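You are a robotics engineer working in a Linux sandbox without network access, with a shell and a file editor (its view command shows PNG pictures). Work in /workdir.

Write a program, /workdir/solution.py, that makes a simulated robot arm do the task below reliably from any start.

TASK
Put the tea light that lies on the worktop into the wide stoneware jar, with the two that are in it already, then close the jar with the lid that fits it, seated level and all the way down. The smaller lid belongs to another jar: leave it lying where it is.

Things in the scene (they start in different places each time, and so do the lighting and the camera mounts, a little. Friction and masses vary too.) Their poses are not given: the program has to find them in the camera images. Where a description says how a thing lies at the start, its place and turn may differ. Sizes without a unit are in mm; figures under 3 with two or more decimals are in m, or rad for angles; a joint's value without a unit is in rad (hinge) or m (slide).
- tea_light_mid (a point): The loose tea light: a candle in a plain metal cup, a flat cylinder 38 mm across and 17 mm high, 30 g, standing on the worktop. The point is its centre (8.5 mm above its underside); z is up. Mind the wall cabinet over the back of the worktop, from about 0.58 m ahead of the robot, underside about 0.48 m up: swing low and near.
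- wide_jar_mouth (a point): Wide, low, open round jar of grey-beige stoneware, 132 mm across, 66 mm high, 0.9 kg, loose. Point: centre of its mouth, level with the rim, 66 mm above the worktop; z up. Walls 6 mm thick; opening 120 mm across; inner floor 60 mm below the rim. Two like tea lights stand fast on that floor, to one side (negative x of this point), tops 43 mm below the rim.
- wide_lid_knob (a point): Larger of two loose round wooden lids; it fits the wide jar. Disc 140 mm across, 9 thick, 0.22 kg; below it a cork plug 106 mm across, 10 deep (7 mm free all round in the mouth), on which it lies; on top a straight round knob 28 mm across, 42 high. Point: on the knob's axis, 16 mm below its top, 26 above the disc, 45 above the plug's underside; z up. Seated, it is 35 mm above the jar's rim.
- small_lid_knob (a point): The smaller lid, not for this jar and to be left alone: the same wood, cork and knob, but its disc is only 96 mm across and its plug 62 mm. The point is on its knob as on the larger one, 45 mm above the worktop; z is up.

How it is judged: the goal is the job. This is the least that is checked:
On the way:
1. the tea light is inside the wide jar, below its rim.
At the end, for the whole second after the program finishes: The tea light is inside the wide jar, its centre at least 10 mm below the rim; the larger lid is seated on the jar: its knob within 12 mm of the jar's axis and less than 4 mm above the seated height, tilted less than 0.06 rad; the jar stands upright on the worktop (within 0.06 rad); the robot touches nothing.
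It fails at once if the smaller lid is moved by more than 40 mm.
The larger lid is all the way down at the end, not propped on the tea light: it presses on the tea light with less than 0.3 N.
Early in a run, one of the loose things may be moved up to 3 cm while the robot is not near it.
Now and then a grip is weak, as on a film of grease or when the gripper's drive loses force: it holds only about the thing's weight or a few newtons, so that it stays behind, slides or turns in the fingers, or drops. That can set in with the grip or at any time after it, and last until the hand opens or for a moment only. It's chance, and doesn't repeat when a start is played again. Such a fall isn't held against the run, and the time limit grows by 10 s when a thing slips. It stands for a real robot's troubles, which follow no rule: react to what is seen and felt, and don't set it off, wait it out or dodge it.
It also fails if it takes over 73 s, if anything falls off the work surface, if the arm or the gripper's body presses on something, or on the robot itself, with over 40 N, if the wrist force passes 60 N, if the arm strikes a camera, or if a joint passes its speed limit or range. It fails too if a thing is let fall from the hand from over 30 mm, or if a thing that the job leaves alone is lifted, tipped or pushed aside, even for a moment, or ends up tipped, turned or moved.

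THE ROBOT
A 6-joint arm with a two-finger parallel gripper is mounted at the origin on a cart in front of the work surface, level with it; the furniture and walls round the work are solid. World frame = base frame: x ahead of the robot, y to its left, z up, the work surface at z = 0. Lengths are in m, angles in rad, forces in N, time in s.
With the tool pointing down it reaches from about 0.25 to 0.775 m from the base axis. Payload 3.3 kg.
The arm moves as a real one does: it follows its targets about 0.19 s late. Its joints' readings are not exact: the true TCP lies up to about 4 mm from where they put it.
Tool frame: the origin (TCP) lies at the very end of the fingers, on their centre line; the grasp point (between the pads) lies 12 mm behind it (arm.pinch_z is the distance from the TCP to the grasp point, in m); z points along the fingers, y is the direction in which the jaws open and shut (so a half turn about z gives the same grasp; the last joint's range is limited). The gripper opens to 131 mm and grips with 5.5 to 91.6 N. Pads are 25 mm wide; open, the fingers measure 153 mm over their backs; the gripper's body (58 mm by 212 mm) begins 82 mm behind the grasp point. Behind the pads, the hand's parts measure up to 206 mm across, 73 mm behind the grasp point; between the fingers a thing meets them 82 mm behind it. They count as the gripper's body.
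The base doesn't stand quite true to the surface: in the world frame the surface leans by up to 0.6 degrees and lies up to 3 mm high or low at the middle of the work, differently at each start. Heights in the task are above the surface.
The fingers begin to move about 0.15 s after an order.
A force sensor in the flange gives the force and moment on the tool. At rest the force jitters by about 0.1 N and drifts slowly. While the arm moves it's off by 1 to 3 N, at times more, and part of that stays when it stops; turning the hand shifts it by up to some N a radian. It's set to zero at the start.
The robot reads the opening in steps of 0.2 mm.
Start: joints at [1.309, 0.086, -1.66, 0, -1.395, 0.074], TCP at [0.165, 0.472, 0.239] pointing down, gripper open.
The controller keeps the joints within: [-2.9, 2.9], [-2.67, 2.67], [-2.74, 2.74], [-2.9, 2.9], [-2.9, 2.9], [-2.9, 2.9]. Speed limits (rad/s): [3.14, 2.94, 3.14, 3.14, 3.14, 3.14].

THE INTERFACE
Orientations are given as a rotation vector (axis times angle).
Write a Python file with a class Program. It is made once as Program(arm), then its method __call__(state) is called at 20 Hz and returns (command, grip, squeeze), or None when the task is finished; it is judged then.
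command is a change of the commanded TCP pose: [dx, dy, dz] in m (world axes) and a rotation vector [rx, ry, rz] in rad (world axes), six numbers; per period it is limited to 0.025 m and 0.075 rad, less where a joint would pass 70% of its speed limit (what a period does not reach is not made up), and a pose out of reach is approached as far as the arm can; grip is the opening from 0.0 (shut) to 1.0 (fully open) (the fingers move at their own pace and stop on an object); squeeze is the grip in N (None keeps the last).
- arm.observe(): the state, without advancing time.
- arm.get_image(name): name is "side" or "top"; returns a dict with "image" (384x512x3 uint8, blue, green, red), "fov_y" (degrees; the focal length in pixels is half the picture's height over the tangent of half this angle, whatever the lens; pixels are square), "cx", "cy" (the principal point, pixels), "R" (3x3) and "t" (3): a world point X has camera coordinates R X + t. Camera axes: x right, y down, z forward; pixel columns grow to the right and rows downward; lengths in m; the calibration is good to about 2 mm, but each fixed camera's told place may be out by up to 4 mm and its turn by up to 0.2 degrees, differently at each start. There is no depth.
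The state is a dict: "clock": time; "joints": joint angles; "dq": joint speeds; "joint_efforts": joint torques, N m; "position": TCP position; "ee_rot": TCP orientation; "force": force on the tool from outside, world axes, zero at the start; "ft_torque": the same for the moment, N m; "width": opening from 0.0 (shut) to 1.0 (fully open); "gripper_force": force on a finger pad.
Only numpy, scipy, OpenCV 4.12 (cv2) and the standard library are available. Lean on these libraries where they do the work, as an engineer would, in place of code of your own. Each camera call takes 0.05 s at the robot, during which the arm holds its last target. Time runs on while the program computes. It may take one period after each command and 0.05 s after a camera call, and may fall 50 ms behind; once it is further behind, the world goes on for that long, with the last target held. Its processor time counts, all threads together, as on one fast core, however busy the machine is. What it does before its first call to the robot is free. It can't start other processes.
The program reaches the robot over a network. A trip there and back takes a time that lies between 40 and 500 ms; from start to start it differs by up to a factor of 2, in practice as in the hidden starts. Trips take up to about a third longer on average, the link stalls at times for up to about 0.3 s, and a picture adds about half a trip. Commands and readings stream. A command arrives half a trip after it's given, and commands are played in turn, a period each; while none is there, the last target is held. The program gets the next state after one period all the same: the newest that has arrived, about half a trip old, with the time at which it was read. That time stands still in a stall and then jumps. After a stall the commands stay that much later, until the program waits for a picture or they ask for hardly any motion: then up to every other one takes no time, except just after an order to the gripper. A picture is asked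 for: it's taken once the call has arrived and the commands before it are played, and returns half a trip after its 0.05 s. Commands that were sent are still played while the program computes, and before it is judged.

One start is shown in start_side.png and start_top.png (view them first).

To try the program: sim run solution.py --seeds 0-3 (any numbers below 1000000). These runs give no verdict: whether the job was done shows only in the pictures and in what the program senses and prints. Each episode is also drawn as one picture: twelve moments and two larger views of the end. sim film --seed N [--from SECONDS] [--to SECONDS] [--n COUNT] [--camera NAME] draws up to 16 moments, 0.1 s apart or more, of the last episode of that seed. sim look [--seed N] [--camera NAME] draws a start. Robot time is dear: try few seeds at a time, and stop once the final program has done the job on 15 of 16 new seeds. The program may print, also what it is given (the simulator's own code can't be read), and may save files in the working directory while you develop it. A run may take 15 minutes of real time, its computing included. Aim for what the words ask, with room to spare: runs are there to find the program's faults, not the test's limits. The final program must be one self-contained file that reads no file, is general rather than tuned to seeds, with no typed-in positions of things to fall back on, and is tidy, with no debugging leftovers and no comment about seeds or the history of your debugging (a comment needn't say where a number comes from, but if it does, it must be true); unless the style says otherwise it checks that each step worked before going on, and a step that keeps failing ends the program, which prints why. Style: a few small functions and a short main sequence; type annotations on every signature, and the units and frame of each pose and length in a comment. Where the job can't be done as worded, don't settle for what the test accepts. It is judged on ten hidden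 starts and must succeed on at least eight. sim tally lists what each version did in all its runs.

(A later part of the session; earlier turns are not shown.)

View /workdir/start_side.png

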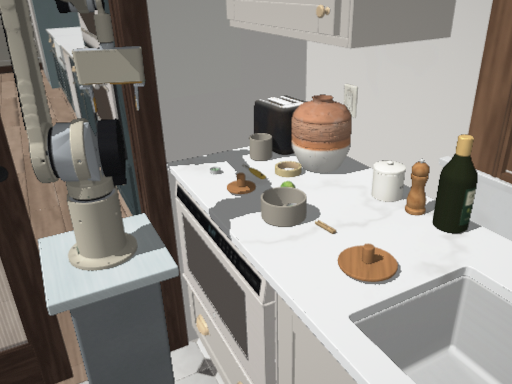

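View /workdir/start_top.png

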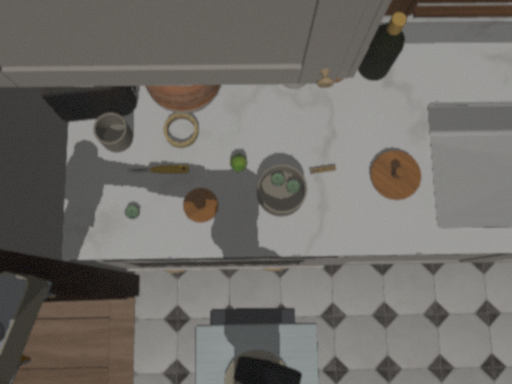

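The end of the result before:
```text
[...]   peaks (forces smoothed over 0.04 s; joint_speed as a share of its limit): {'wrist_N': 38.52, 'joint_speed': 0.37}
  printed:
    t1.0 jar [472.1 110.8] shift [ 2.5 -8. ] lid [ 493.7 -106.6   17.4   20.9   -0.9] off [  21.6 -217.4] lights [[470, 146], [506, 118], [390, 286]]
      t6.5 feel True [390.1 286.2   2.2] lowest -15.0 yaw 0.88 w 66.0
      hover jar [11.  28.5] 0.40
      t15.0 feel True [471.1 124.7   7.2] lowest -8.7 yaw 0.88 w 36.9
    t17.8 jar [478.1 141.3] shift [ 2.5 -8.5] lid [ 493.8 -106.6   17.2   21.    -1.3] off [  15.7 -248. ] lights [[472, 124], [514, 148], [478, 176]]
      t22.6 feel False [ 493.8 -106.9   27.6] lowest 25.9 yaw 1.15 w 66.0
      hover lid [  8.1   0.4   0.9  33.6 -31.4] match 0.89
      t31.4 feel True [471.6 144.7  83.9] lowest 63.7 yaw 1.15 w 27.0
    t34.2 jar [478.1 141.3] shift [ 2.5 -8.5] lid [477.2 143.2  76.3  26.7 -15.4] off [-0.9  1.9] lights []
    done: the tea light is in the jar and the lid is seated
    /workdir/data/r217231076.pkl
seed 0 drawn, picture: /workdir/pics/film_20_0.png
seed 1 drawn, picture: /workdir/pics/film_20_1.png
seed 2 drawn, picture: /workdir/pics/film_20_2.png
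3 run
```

View /workdir/pics/film_20_0.png

```bash
cd /workdir; cat > pl.py <<'E'
import pickle,sys,numpy as np,cv2
np.set_printoptions(suppress=True,linewidth=200,precision=1)
L,I=pickle.load(open(sys.argv[1],'rb'))
for k,(s,p,g) in enumerate(L):
  F=np.linalg.norm(s['force'])
  if (len(sys.argv)>2 and float(sys.argv[2])<s['clock']<float(sys.argv[3])) or (len(sys.argv)==2 and F>12):print('%.2f'%s['clock'],p*1e3,(s['position']-p)*1e3,s['force'],s['ft_torque']*100,'%.0f %.1f'%(g*1e3,s['width']*131),'%.1f'%s['gripper_force'])
E
python3 pl.py data/r217230528.pkl 5.9 8.5; echo;python3 pl.py data/r217230528.pkl 12.8 14.6; echo; python3 pl.py data/r217230528.pkl 27.6 30; echo; python3 pl.py data/r217231076.pkl
python3 -c "
import pickle,numpy as np,cv2
R=[]
for f in('217230528','217230572','217231076'):
  L,I=pickle.load(open('data/r%s.pkl'%f,'rb'))
  S=[i[2]['image'][90:260,160:340] for i in I if i[0]=='side']
  R.append(np.hstack(S))
cv2.imwrite('pics/a.png',cv2.resize(np.vstack(R),None,fx=2.2,fy=2.2,interpolation=cv2.INTER_CUBIC))"
```

View /workdir/pics/a.png

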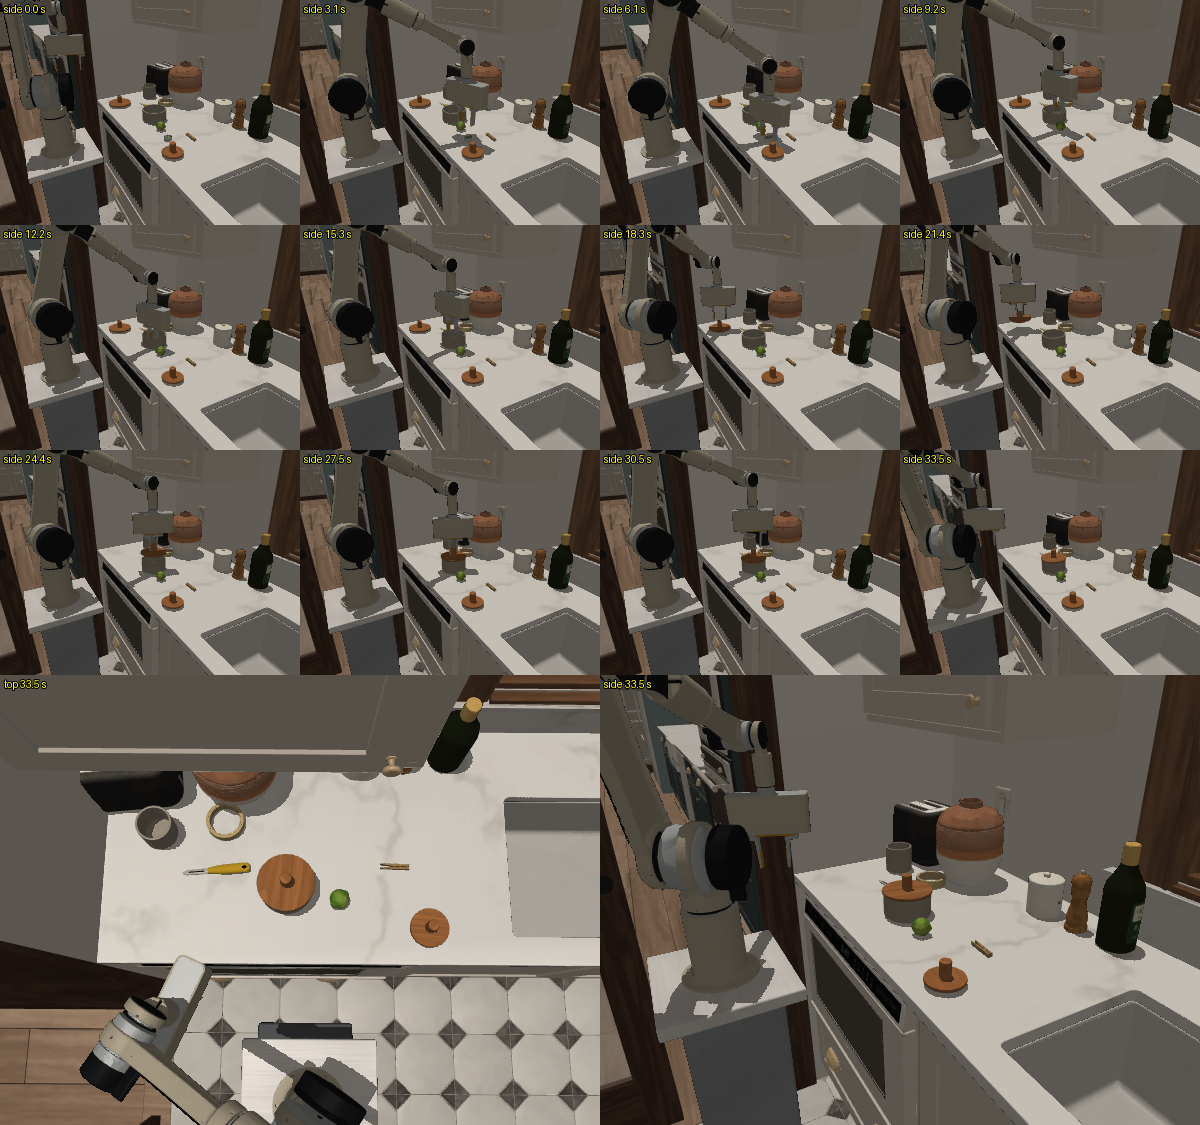

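```text
5.93 [ 468.  -172.     8.1] [0.1 0.2 4. ] [ 6.  -4.1 -0. ] [-14.5 -19.7  -4.1] 66 66.0 0.0
5.99 [ 468.  -172.     7.5] [0.1 0.2 4. ] [ 5.9 -3.7  0. ] [-12.  -19.3  -4. ] 66 66.0 0.0
6.03 [ 468. -172.    7.] [0.1 0.2 4. ] [ 5.6 -3.8 -0.1] [-12.2 -17.9  -5. ] 66 66.0 0.0
6.09 [ 468.  -172.     6.4] [0.1 0.2 4. ] [ 5.7 -3.6 -0.7] [-13.1 -18.3  -4.9] 66 66.0 0.0
6.12 [ 468. -172.    6.] [0.1 0.2 4. ] [ 5.4 -3.7 -0.6] [-14.  -18.8  -5.9] 66 66.0 0.0
6.19 [ 468.  -172.     5.4] [0.1 0.2 3.9] [ 5.6 -4.3 -0.3] [-13.  -18.9  -6.3] 66 66.0 0.0
6.22 [ 468.  -172.     4.9] [0.1 0.2 4. ] [ 5.5 -4.8 -0.4] [-16.  -20.3  -5.4] 66 66.0 0.0
6.28 [ 468.  -172.     4.3] [0.1 0.2 3.9] [ 5.2 -4.1 -0.6] [-14.  -20.1  -3.8] 66 66.0 0.0
6.34 [ 468.  -172.     3.7] [0.1 0.3 3.9] [ 5.7 -3.8 -0.2] [-12.6 -19.2  -5.5] 66 66.0 0.0
6.39 [ 468.  -172.     3.1] [0.1 0.2 4. ] [ 5.8 -4.3 -0.1] [-12.8 -18.8  -4.8] 66 66.0 0.0
6.44 [ 468.  -172.     2.5] [0.1 0.2 4. ] [ 5.4 -3.9 -0.2] [-14.1 -19.2  -4.5] 66 66.0 0.0
6.49 [ 468. -172.    2.] [0.1 0.2 4. ] [ 5.2 -4.  -0.1] [-13.2 -19.4  -4.6] 66 66.0 0.0
6.54 [ 468.  -172.     1.4] [0.1 0.2 4. ] [ 5.1 -4.4  0.2] [-13.6 -18.2  -4.3] 66 66.0 0.0
6.58 [ 468.  -172.     0.9] [0.1 0.2 4. ] [ 5.1 -4.   0.1] [-11.2 -17.4  -6.2] 66 66.0 0.0
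6.63 [ 468.  -172.     0.3] [0.1 0.2 4. ] [ 5.1 -3.9  0.2] [-12.5 -18.5  -5.1] 66 66.0 0.0
6.68 [ 468.  -172.    -0.3] [0.1 0.2 4. ] [ 5.8 -3.7  0.2] [-11.9 -17.3  -5.7] 66 66.0 0.0
6.74 [ 468.  -172.    -0.9] [0.1 0.2 3.9] [ 5.2 -3.6 -0. ] [-12.4 -17.6  -5.6] 66 66.0 0.0
6.79 [ 468.  -172.     5.9] [ 0.1  0.2 -3. ] [ 3.3 -2.8 21.4] [86.9 49.3  0.6] 66 66.0 10.8
6.84 [ 468.  -172.     5.9] [ 0.1  0.2 -3. ] [ 3.1 -2.7 22.2] [86.9 51.8  1. ] 0 66.0 11.2
6.88 [ 468.  -172.     5.9] [ 0.1  0.2 -3. ] [ 1.3 -2.2 25.4] [109.5  97.6   6.5] 0 66.0 12.7
6.92 [ 468.  -172.     5.9] [ 0.1  0.2 -3.1] [ 0.7 -1.8 33.1] [143.4 117.9   8. ] 0 66.0 16.6
6.99 [ 468.  -172.     5.9] [ 0.1  0.2 -3.1] [ 0.9 -1.9 33.2] [141.  118.8   8.1] 0 66.0 16.6
7.04 [ 468.  -172.     5.9] [ 0.1  0.2 -3.1] [ 0.7 -2.  31.9] [135.4 115.    8.7] 0 66.0 15.9
7.09 [ 468.  -172.     5.9] [-0.   0.5 -3. ] [-0.5 11.6 23. ] [397.  115.7  -6. ] 0 65.2 11.4
7.13 [ 468.  -172.     5.9] [-0.5  1.  -3.1] [ 0.7  9.6 16.3] [347.5  86.8  -9.9] 0 59.7 7.8
7.18 [ 468.  -172.     5.9] [-0.8  1.2 -3.1] [ 1.3 10.2 13.4] [309.   81.9  -6.6] 0 49.9 6.7
7.23 [ 468.  -172.     5.9] [-0.8  1.2 -3.1] [3.  6.  9.3] [202.5  49.7  -7.3] 0 39.0 4.8
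7.28 [ 468.  -172.     5.9] [-0.8  1.1 -3.1] [4.1 2.6 8.2] [144.3  28.5  -7.1] 0 37.1 15.9
7.33 [ 468.  -172.     5.9] [-0.8  1.1 -3.1] [3.8 2.4 7.8] [140.3  29.2  -6.2] 0 37.1 15.9
7.38 [ 468.  -172.     5.9] [-0.8  1.1 -3.1] [4.  2.2 8. ] [138.7  29.8  -7.1] 0 37.1 15.9
7.43 [ 468.  -172.     7.3] [-0.8  1.1 -4.5] [3.9 2.3 8. ] [139.7  29.4  -7.5] 0 37.1 15.9
7.49 [ 468.  -172.    10.2] [-0.8  1.1 -7.4] [3.9 2.4 7.9] [138.9  29.3  -6.2] 0 37.1 15.9
7.54 [ 468.  -172.    14.6] [ -0.8   1.1 -11.8] [4.  2.7 8.1] [139.9  29.5  -8.1] 0 37.1 15.9
7.58 [ 468.  -172.    20.4] [ -0.8   1.1 -17.6] [4.  2.3 8. ] [140.1  31.5  -6.5] 0 37.1 15.9
7.64 [ 468.  -172.    27.7] [ -0.7   1.  -24.8] [ 5.8 -3.6 -0.6] [ -8.2 -18.1  -6.8] 0 37.1 15.0
7.68 [ 468. -172.   35.] [ -0.7   0.7 -31.7] [ 5.7 -4.  -1. ] [-14.1 -24.2  -5.4] 0 36.9 15.0
7.74 [ 468.  -172.    42.3] [ -1.8   0.8 -37.3] [ 5.6 -3.3 -1.6] [-12.2 -21.   -5.6] 0 36.9 15.0
7.78 [ 468.  -172.    49.6] [ -2.8   1.1 -42.3] [ 5.9 -2.9 -2.3] [-11.1 -18.5  -5.3] 0 36.9 15.0
7.83 [ 468.  -172.    56.9] [ -3.6   1.3 -45.5] [ 5.2 -3.4 -1.6] [-11.8 -14.   -6. ] 0 36.9 15.0
7.89 [ 468.  -172.    64.1] [ -3.3   1.2 -45.9] [ 5.8 -3.2 -1.2] [-13.3 -17.1  -7. ] 0 36.9 15.0
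7.94 [ 468.  -172.    71.4] [ -2.2   0.9 -45.9] [ 4.4 -4.  -0.5] [-15.7 -17.1  -3.4] 0 36.9 15.0
7.99 [ 468.  -172.    77.3] [ -1.1   0.6 -44. ] [ 4.  -5.1 -1.2] [-14.8 -20.   -6. ] 0 36.9 15.0
8.03 [ 468.  -172.    81.6] [ -0.3   0.4 -41.9] [ 5.8 -4.7 -1.3] [-13.9 -22.8  -6.4] 0 36.9 15.0
8.08 [ 468.  -172.    84.5] [  0.2   0.2 -37.2] [ 5.7 -3.1 -0.4] [-12.7 -20.5  -5.6] 0 36.9 15.0
8.14 [ 468. -172.   86.] [  0.5   0.1 -30. ] [ 4.3 -4.4 -0.6] [-12.8 -17.7  -5.7] 0 36.9 15.0
8.19 [ 468. -172.   86.] [  0.6   0.1 -23. ] [ 5.3 -3.5 -0.2] [-14.4 -18.8  -5.1] 0 36.9 15.0
8.24 [ 468. -172.   86.] [  0.7   0.1 -16.5] [ 5.3 -4.3  0.1] [-16.4 -15.9  -4.2] 0 36.9 15.0
8.29 [ 468.4 -169.6   86. ] [  0.4  -2.4 -11. ] [ 6.  -4.4 -0.1] [-13.6 -16.2  -4.7] 0 36.9 15.0
8.33 [ 469.2 -164.7   86. ] [-0.3 -7.3 -7.3] [ 5.6 -5.9  1.1] [-15.3 -17.4  -5.3] 0 36.9 15.0
8.38 [ 470.4 -157.3   86. ] [ -1.4 -14.7  -4.1] [ 4.7 -4.3  0.5] [-13.8 -16.4  -4.8] 0 36.9 15.0
8.43 [ 472.  -147.6   86. ] [ -3.2 -24.4  -2.1] [ 4.8 -4.7 -0.1] [-15.2 -18.3  -5.2] 0 36.9 15.0
8.48 [ 474.  -135.3   86. ] [ -5.5 -36.5  -1.2] [ 5.8 -4.5 -0.2] [-15.9 -20.6  -4.5] 0 36.9 15.0

12.81 [504.   48.   14.2] [0.1 0.2 4. ] [ 6.  -3.2 -0.3] [-10.4 -20.7  -6.7] 0 36.9 15.0
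12.86 [504.   48.   13.6] [0.1 0.2 4. ] [ 5.7 -4.1 -0.3] [-12.4 -19.7  -5.5] 0 36.9 15.0
12.91 [504.   48.   13.1] [0.1 0.2 4. ] [ 5.6 -4.4 -0.2] [-13.2 -17.6  -4.6] 0 36.9 15.0
12.95 [504.   48.   12.6] [0.1 0.2 4. ] [ 5.6 -4.8  0.1] [-15.8 -18.7  -7.3] 0 36.9 15.0
13.01 [504.  48.  12.] [0.1 0.3 3.9] [ 6.1 -4.7  0.1] [-13.8 -18.9  -6. ] 0 36.9 15.0
13.06 [504.   48.   11.4] [0.1 0.3 3.9] [ 6.1 -4.3  0. ] [-13.5 -20.3  -5.9] 0 36.9 15.0
13.11 [504.   48.   10.8] [0.1 0.3 4. ] [ 5.9 -3.8 -0.1] [-14.  -18.5  -5.7] 0 36.9 15.0
13.15 [504.   48.   10.3] [0.1 0.3 4. ] [ 6.1 -4.3 -0.2] [-13.5 -20.5  -4.7] 0 36.9 15.0
13.20 [504.   48.    9.7] [0.1 0.3 4. ] [ 5.5 -4.2  0.3] [-14.3 -18.   -6.4] 0 36.9 15.0
13.26 [504.   48.    9.1] [0.1 0.3 4. ] [ 5.2 -4.5 -0.5] [-15.4 -17.   -4.3] 0 36.9 15.0
13.31 [504.   48.    8.5] [0.1 0.3 4. ] [ 5.2 -4.8 -0.5] [-14.9 -16.5  -4.4] 0 36.9 15.0
13.35 [504.  48.   8.] [0.1 0.3 4. ] [ 5.  -4.6  0.1] [-15.3 -15.9  -4.5] 0 36.9 15.0
13.41 [504.   48.    7.4] [0.1 0.3 3.9] [ 4.6 -4.1 -0.2] [-14.7 -15.   -4.3] 0 36.9 15.0
13.46 [504.   48.    6.8] [0.1 0.3 4. ] [ 4.3 -3.7  0.1] [-12.4 -13.9  -2.9] 0 36.9 15.0
13.50 [504.   48.    6.3] [0.1 0.3 4. ] [ 4.4 -3.7 -0.1] [-11.4 -14.3  -5.2] 0 36.9 15.0
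13.55 [504.   48.   10.5] [ 0.1  0.3 -0.5] [ 2.1 -3.5 17.5] [21.1 58.   2.1] 0 37.1 21.3
13.61 [504.   48.   10.5] [ 0.1  0.3 -0.5] [ 1.9 -3.6 21.6] [29.7 65.1  1.4] 48 37.1 22.6
13.66 [504.   48.   10.5] [ 0.1  0.3 -0.5] [-0.3 -4.2 25. ] [ 28.6 117.8   5.4] 48 37.1 23.4
13.69 [504.   48.   10.5] [ 0.1  0.3 -0.6] [-1.2 -3.8 31. ] [ 38.3 140.6   4.5] 48 37.1 24.9
13.76 [504.   48.   10.5] [ 0.1  0.3 -0.6] [-1.3 -4.  31.2] [ 39.9 140.6   6.6] 48 37.1 25.1
13.80 [504.   48.   10.5] [ 0.1  0.3 -0.6] [-1.4 -4.1 31.2] [ 38.  139.5   7.4] 48 37.1 25.1
13.86 [504.   48.   10.5] [ 0.2  0.1 -0.6] [  4.3 -13.8  25.3] [-152.     7.6    2.7] 48 37.9 12.9
13.90 [504.   48.   10.5] [ 0.3  0.1 -0.6] [ 5.7 -8.2 24.1] [-56.3 -25.4  -9.9] 48 42.9 11.9
13.96 [504.   48.   10.5] [ 0.3  0.1 -0.6] [ 6.1 -9.7 24.7] [-82.  -34.8 -10.4] 48 46.4 12.1
14.01 [504.   48.   10.5] [ 0.3  0.1 -0.5] [ 6.3 -9.5 24.7] [-80.7 -35.   -9.5] 48 47.5 12.2
14.06 [504.   48.   10.5] [ 0.3  0.1 -0.6] [ 6.3 -9.4 24.7] [-79.9 -33.9  -8.9] 48 47.7 12.2
14.11 [504.   48.   10.5] [ 0.3  0.1 -0.5] [ 6.3 -9.4 24.8] [-79.1 -33.8  -8.9] 48 47.8 12.2
14.15 [504.   48.   11.8] [ 0.3  0.1 -1.9] [ 6.3 -9.3 24.8] [-81.  -33.4  -9.4] 48 47.8 12.2
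14.20 [504.   48.   14.6] [ 0.3  0.1 -4.7] [ 6.4 -9.4 24.7] [-79.4 -33.4 -11. ] 48 47.8 12.2
14.25 [504.   48.   18.7] [ 0.3  0.1 -8.8] [ 6.3 -9.4 24.9] [-79.3 -32.9 -10.9] 48 47.8 12.2
14.30 [504.   48.   24.2] [  0.3   0.1 -14.3] [ 6.4 -9.4 24.8] [-79.5 -33.5 -10.1] 48 47.8 12.2
14.36 [504.   48.   31.1] [  0.3   0.1 -21.2] [ 6.3 -9.5 24.3] [-81.6 -34.1 -11. ] 48 47.8 12.1
14.40 [504.   48.   37.9] [  0.3   0.1 -27.9] [ 6.  -7.5 13.8] [-56.4 -28.8  -8.7] 48 47.8 6.8
14.46 [504.   48.   44.8] [ -0.    0.2 -34.2] [ 5.6 -4.3 -0.6] [-14.9 -21.8  -4.3] 48 48.0 0.0
14.50 [504.   48.   51.7] [ -1.2  -0.  -40. ] [ 5.8 -3.4 -0.2] [-12.8 -21.9  -4.1] 48 48.0 0.0
14.56 [504.   48.   58.5] [ -3.4  -0.4 -43.5] [ 4.9 -4.5 -2.4] [-16.  -13.1  -4.1] 48 48.0 0.0

27.64 [512.9  61.1  88.6] [0.1 0.3 4. ] [-0.   0.5 -2.8] [ 3.2 -0.7 -0.5] 0 27.0 50.0
27.70 [512.9  61.1  88. ] [0.  0.2 4. ] [ 0.2  0.2 -3.1] [ 1.4 -0.6 -1. ] 0 27.0 50.0
27.74 [512.9  61.1  87.6] [0.  0.2 4. ] [ 0.1 -0.  -3. ] [ 2.2 -0.8 -0.1] 0 27.0 50.0
27.80 [512.9  61.1  87.2] [0.  0.2 4. ] [-0.1  0.1 -2.7] [ 1.1  2.4 -0.2] 0 27.0 50.0
27.85 [512.9  61.1  86.8] [0.1 0.2 4. ] [-0.6  0.1 -2.6] [4.1 1.2 0.6] 0 27.0 50.0
27.90 [512.9  61.1  86.4] [0.1 0.3 4. ] [ 0.   0.1 -2.7] [ 2.9 -0.8 -0.5] 0 27.0 50.0
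27.94 [512.9  61.1  86.1] [0.1 0.3 4. ] [-0.4 -0.1 -2.7] [ 2.4 -0.2  0.2] 0 27.0 50.0
28.00 [512.9  61.1  85.5] [0.1 0.3 4. ] [-0.3  0.1 -2.5] [ 0.8  1.4 -0.4] 0 27.0 50.0
28.03 [512.9  61.1  85.2] [0.1 0.3 4. ] [-0.1  0.3 -2.1] [2.1 2.3 0.3] 0 27.0 50.0
28.09 [512.9  61.1  84.6] [0.1 0.3 4. ] [ 0.5  0.2 -2.7] [ 1.9 -1.4  0.4] 0 27.0 50.0
28.15 [512.9  61.1  84.1] [0.1 0.2 4. ] [ 0.5  0.4 -3.2] [ 3.5 -0.1 -0.3] 0 27.0 50.0
28.20 [512.9  61.1  83.7] [0.  0.2 4. ] [-0.1  0.2 -3.2] [ 2.1  0.  -0.2] 0 27.0 50.0
28.24 [512.9  61.1  83.3] [0.1 0.2 4. ] [-0.2  0.1 -3.3] [ 1.3 -0.4 -0.8] 0 27.0 50.0
28.30 [512.9  61.1  82.9] [0.1 0.2 4. ] [ 0.1  0.6 -2.6] [ 3.  -1.3  0.4] 0 27.0 50.0
28.34 [512.9  61.1  82.5] [0.1 0.2 4. ] [ 0.4  0.4 -2.5] [ 2.7 -1.6 -0.9] 0 27.0 50.0
28.40 [512.9  61.1  82. ] [0.1 0.3 4. ] [ 0.6  0.2 -2.2] [ 1.4 -2.9 -1.1] 0 27.0 50.0
28.42 [512.9  61.1  81.9] [0.1 0.3 4. ] [ 0.1  0.2 -2.2] [ 2.3 -2.2  0.9] 0 27.0 50.0
28.42 [512.9  61.1  81.9] [0.1 0.3 4. ] [ 0.1  0.2 -2.2] [ 2.3 -2.2  0.9] 0 27.0 50.0
28.42 [512.9  61.1  81.9] [0.1 0.3 4. ] [ 0.1  0.2 -2.2] [ 2.3 -2.2  0.9] 0 27.0 50.0
28.42 [512.9  61.1  81.9] [0.1 0.3 4. ] [ 0.1  0.2 -2.2] [ 2.3 -2.2  0.9] 0 27.0 50.0
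28.42 [512.9  61.1  81.9] [0.1 0.3 4. ] [ 0.1  0.2 -2.2] [ 2.3 -2.2  0.9] 0 27.0 50.0
28.70 [512.9  61.1  84.5] [0.3 0.3 0. ] [-1.5 -0.4 10.1] [-4.  61.1 -3.4] 0 27.0 50.0
28.74 [512.9  61.1  84.5] [0.4 0.3 0. ] [-1.8 -0.2 10.1] [-2.7 62.7 -1.3] 66 27.0 50.0
28.79 [512.9  61.1  84.5] [ 0.5  0.3 -0. ] [-1.7 -0.2 10.2] [-2.9 68.1 -0.7] 66 27.0 50.0
28.84 [512.9  61.1  84.5] [ 0.6  0.3 -0. ] [-2.7  0.3 15.2] [ 0.5 86.7 -1.7] 66 27.0 50.0
28.89 [512.9  61.1  84.5] [ 0.6  0.3 -0. ] [-2.9  0.2 17.2] [ 1.  93.5 -0.1] 66 27.0 50.0
28.95 [512.9  61.1  84.5] [ 0.6  0.3 -0. ] [-3.   0.2 17. ] [ 0.8 92.6 -2.3] 66 27.0 50.0
29.00 [512.9  61.1  84.5] [ 0.6  0.3 -0. ] [-2.8  0.2 17.1] [-0.3 92.2 -1.7] 66 27.0 50.0
29.05 [512.9  61.1  84.5] [ 0.6  0.3 -0. ] [-3.3  0.4 17.1] [ 1.3 92.6 -1.6] 66 27.0 50.0
29.09 [512.9  61.1  84.5] [ 0.6  0.3 -0. ] [-3.1  0.2 17. ] [ 1.2 92.7 -1.8] 66 27.0 50.0
29.14 [512.9  61.1  84.5] [ 0.5  0.3 -0.2] [ 0.5  0.2 -1.6] [ 3.6  2.7 -0.6] 66 28.6 0.0
29.19 [512.9  61.1  84.5] [ 0.5  0.3 -0.2] [-0.3 -0.4 -1.3] [-1.   5.7 -1.4] 66 36.4 0.0
29.25 [512.9  61.1  84.5] [ 0.5  0.3 -0.2] [ 0.   0.1 -0.7] [-0.3 -0.8 -0.2] 66 48.6 0.0
29.29 [512.9  61.1  84.5] [ 0.5  0.3 -0.2] [ 0.3 -0.1 -0.9] [-0.4  0.5 -0.3] 66 57.6 0.0
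29.33 [512.9  61.1  84.5] [ 0.5  0.3 -0.2] [ 0.2 -0.  -0.4] [-0.1 -0.2  0.3] 66 62.4 0.0
29.40 [512.9  61.1  84.5] [ 0.5  0.3 -0.2] [ 0.4 -0.  -0.4] [-0.1 -0.3 -1.2] 66 65.2 0.0
29.45 [512.9  61.1  84.5] [ 0.5  0.3 -0.2] [ 0.2  0.2 -0.5] [-0.5 -0.1 -0. ] 66 65.8 0.0
29.49 [512.9  61.1  84.5] [ 0.5  0.3 -0.2] [ 0.4  0.2 -0.4] [-0.2 -1.5 -0.1] 66 66.0 0.0
29.54 [512.9  61.1  84.5] [ 0.5  0.3 -0.2] [ 0.3  0.2 -0.5] [-1.3 -1.6 -0.9] 66 66.0 0.0
29.60 [512.9  61.1  86. ] [ 0.5  0.3 -1.6] [ 0.4 -0.  -0.5] [-0.3 -0.7 -0.4] 66 66.0 0.0
29.65 [512.9  61.1  88.9] [ 0.5  0.3 -4.5] [ 0.4  0.1 -0.7] [-0.7 -1.2 -0.5] 66 66.0 0.0
29.70 [512.9  61.1  93.2] [ 0.5  0.3 -8.9] [ 0.4  0.  -0.7] [-0.5 -2.8 -1. ] 66 66.0 0.0
29.75 [512.9  61.1  99. ] [  0.5   0.3 -14.6] [ 0.5  0.2 -0.5] [ 1.3 -1.3  0.7] 66 66.0 0.0
29.80 [512.9  61.1 106.2] [  0.3   0.3 -21.8] [ 0.4  0.6 -0.3] [ 2.  -1.  -1.2] 66 66.0 0.0
29.84 [512.9  61.1 113.4] [ -0.2   0.2 -29. ] [ 0.6  0.2 -0.3] [ 0.5 -4.4 -2.1] 66 66.0 0.0
29.89 [512.9  61.1 120.6] [ -1.1   0.  -36.2] [ 0.4  0.9 -1.3] [ 2.7 -1.  -0.1] 66 66.0 0.0
29.95 [512.9  61.1 126.3] [ -2.6  -0.3 -41. ] [ 0.4  0.7 -1.9] [ 2.  -0.2 -0.5] 66 66.0 0.0

6.49 [390.  286.    5.3] [ 0.1  0.2 -3. ] [-2.5 -2.5 17.2] [12.6 91.6  5.9] 66 66.0 8.7
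6.54 [390.  286.    5.3] [ 0.1  0.2 -3. ] [-2.6 -2.8 20.4] [ 17.  104.    7.4] 0 66.0 10.2
6.60 [390.  286.    5.3] [ 0.1  0.2 -3. ] [-4.6 -4.2 23.9] [ -3.5 148.8  15.2] 0 66.0 12.0
6.63 [390.  286.    5.3] [ 0.1  0.2 -3.1] [-5.3 -4.6 30.7] [ -1.6 189.2  17.8] 0 66.0 15.4
6.69 [390.  286.    5.3] [ 0.1  0.2 -3.1] [-5.8 -5.1 36.7] [  2.6 215.8  22.3] 0 66.0 18.4
6.74 [390.  286.    5.3] [ 0.1  0.2 -3.1] [-5.7 -5.1 36.8] [  2.8 217.6  21.6] 0 66.0 18.4
6.79 [390.  286.    5.3] [ 0.1  0.2 -3.1] [-5.4 -4.8 32.2] [ -6.1 199.5  21.7] 0 66.0 16.2
6.84 [390.  286.    5.3] [-0.1  0.4 -3. ] [-14.9   6.1  19.5] [208.7 382.7  11.2] 0 65.2 9.8
6.89 [390.  286.    5.3] [-0.5  0.7 -3. ] [-12.6   9.1  13. ] [221.6 288.6   3.7] 0 58.2 6.3
6.94 [390.  286.    5.3] [-0.4  0.6 -3. ] [-7.2  5.2  9.9] [152.1 185.1  -1.9] 0 48.2 4.8
14.99 [471.  124.5   7.7] [ 0.1  0.2 -0.5] [-2.3 -1.  18.8] [18.7 74.9  2.8] 0 36.9 22.3
15.04 [471.  124.5   7.7] [ 0.1  0.2 -0.5] [-3.1 -1.2 19.7] [14.1 96.   3.5] 48 36.9 22.5
15.08 [471.  124.5   7.7] [ 0.2  0.2 -0.5] [-4.5 -1.4 22.4] [  9.7 125.4   5.3] 48 37.1 23.0
15.13 [471.  124.5   7.7] [ 0.2  0.2 -0.6] [-6.  -1.5 32.5] [ 16.8 167.2   5.5] 48 37.1 25.9
15.19 [471.  124.5   7.7] [ 0.2  0.2 -0.6] [-7.4 -1.7 38.3] [ 17.2 198.3   6.4] 48 37.1 27.7
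15.24 [471.  124.5   7.7] [ 0.2  0.2 -0.6] [-7.4 -1.6 38.2] [ 19.5 198.1   6. ] 48 37.1 27.7
15.29 [471.  124.5   7.7] [ 0.2  0.2 -0.6] [-7.4 -1.7 38.3] [ 18.5 199.3   6.7] 48 37.1 27.7
15.33 [471.  124.5   7.7] [ 0.2  0.2 -0.6] [-7.5 -1.5 38.3] [ 16.6 199.4   7.1] 48 37.1 27.7
15.39 [471.  124.5   7.7] [ 0.7  0.2 -0.5] [ 4.5 -4.2 28.2] [-43.4 -55.6  -4.8] 48 41.9 13.8
15.43 [471.  124.5   7.7] [ 0.8  0.2 -0.5] [ 4.9 -4.8 28. ] [-49.5 -57.4  -8.3] 48 45.4 13.7
15.48 [471.  124.5   7.7] [ 0.8  0.2 -0.5] [ 5.4 -5.5 27.7] [-60.3 -69.   -7.3] 48 47.1 13.3
15.54 [471.  124.5   7.7] [ 0.9  0.2 -0.5] [ 5.5 -5.5 27.3] [-63.5 -73.6  -8.8] 48 47.7 13.2
15.58 [471.  124.5   7.7] [ 0.9  0.2 -0.5] [ 5.6 -5.5 27.3] [-64.1 -71.9  -7.5] 48 47.8 13.2
15.63 [471.  124.5   7.7] [ 0.9  0.2 -0.5] [ 5.4 -5.3 27.3] [-64.1 -72.   -9.6] 48 47.8 13.2
15.69 [471.  124.5   9.1] [ 0.9  0.2 -1.9] [ 5.5 -5.4 27.2] [-63.3 -70.7  -8.2] 48 47.8 13.2
15.74 [471.  124.5  12. ] [ 0.9  0.2 -4.8] [ 5.5 -5.4 27.2] [-64.5 -71.5  -9.5] 48 47.8 13.2
15.78 [471.  124.5  16.2] [ 0.8  0.2 -9.1] [ 5.6 -5.4 27.3] [-64.5 -71.5  -7.9] 48 47.8 13.1
15.83 [471.  124.5  21.9] [  0.9   0.2 -14.8] [ 5.6 -5.5 27.3] [-63.2 -69.4  -9. ] 48 47.8 13.1
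15.88 [471.  124.5  29. ] [  0.9   0.2 -21.9] [ 5.6 -5.4 27.1] [-63.6 -70.7  -8.4] 48 47.8 13.1
15.93 [471.  124.5  36.2] [  0.9   0.2 -29. ] [ 5.2 -5.5 26.9] [-67.2 -64.9  -7. ] 48 47.8 13.0
15.98 [471.  124.5  43.3] [  0.8   0.2 -36. ] [ 3.9 -4.5 17.9] [-56.  -50.8  -7.1] 48 47.8 8.5
31.42 [471.5 144.3  83.9] [ 0.3  0.4 -0. ] [-3.9 -0.5 15.8] [ 4.  90.9 -0.1] 66 27.0 50.0
31.48 [471.5 144.3  83.9] [ 0.5  0.4 -0.1] [-4.9 -0.3 21.8] [  2.  120.7  -0.3] 66 27.0 50.0
31.52 [471.5 144.3  83.9] [ 0.6  0.4 -0.1] [-5.3 -0.7 24.3] [ -0.3 135.5  -0.1] 66 27.0 50.0
31.57 [471.5 144.3  83.9] [ 0.8  0.4 -0.1] [-6.2 -1.1 26.8] [ -3.9 150.    0.2] 66 27.0 50.0
31.62 [471.5 144.3  83.9] [ 0.9  0.4 -0.1] [-6.1 -0.4 27.4] [  2.1 148.9  -1.2] 66 27.0 50.0
31.67 [471.5 144.3  83.9] [ 0.9  0.4 -0.1] [-6.  -0.5 27.5] [  1.3 149.2  -0.7] 66 27.0 50.0
31.72 [471.5 144.3  83.9] [ 0.9  0.4 -0.1] [-6.1 -0.4 27.3] [  1.6 149.5  -0.5] 66 27.0 50.0
```

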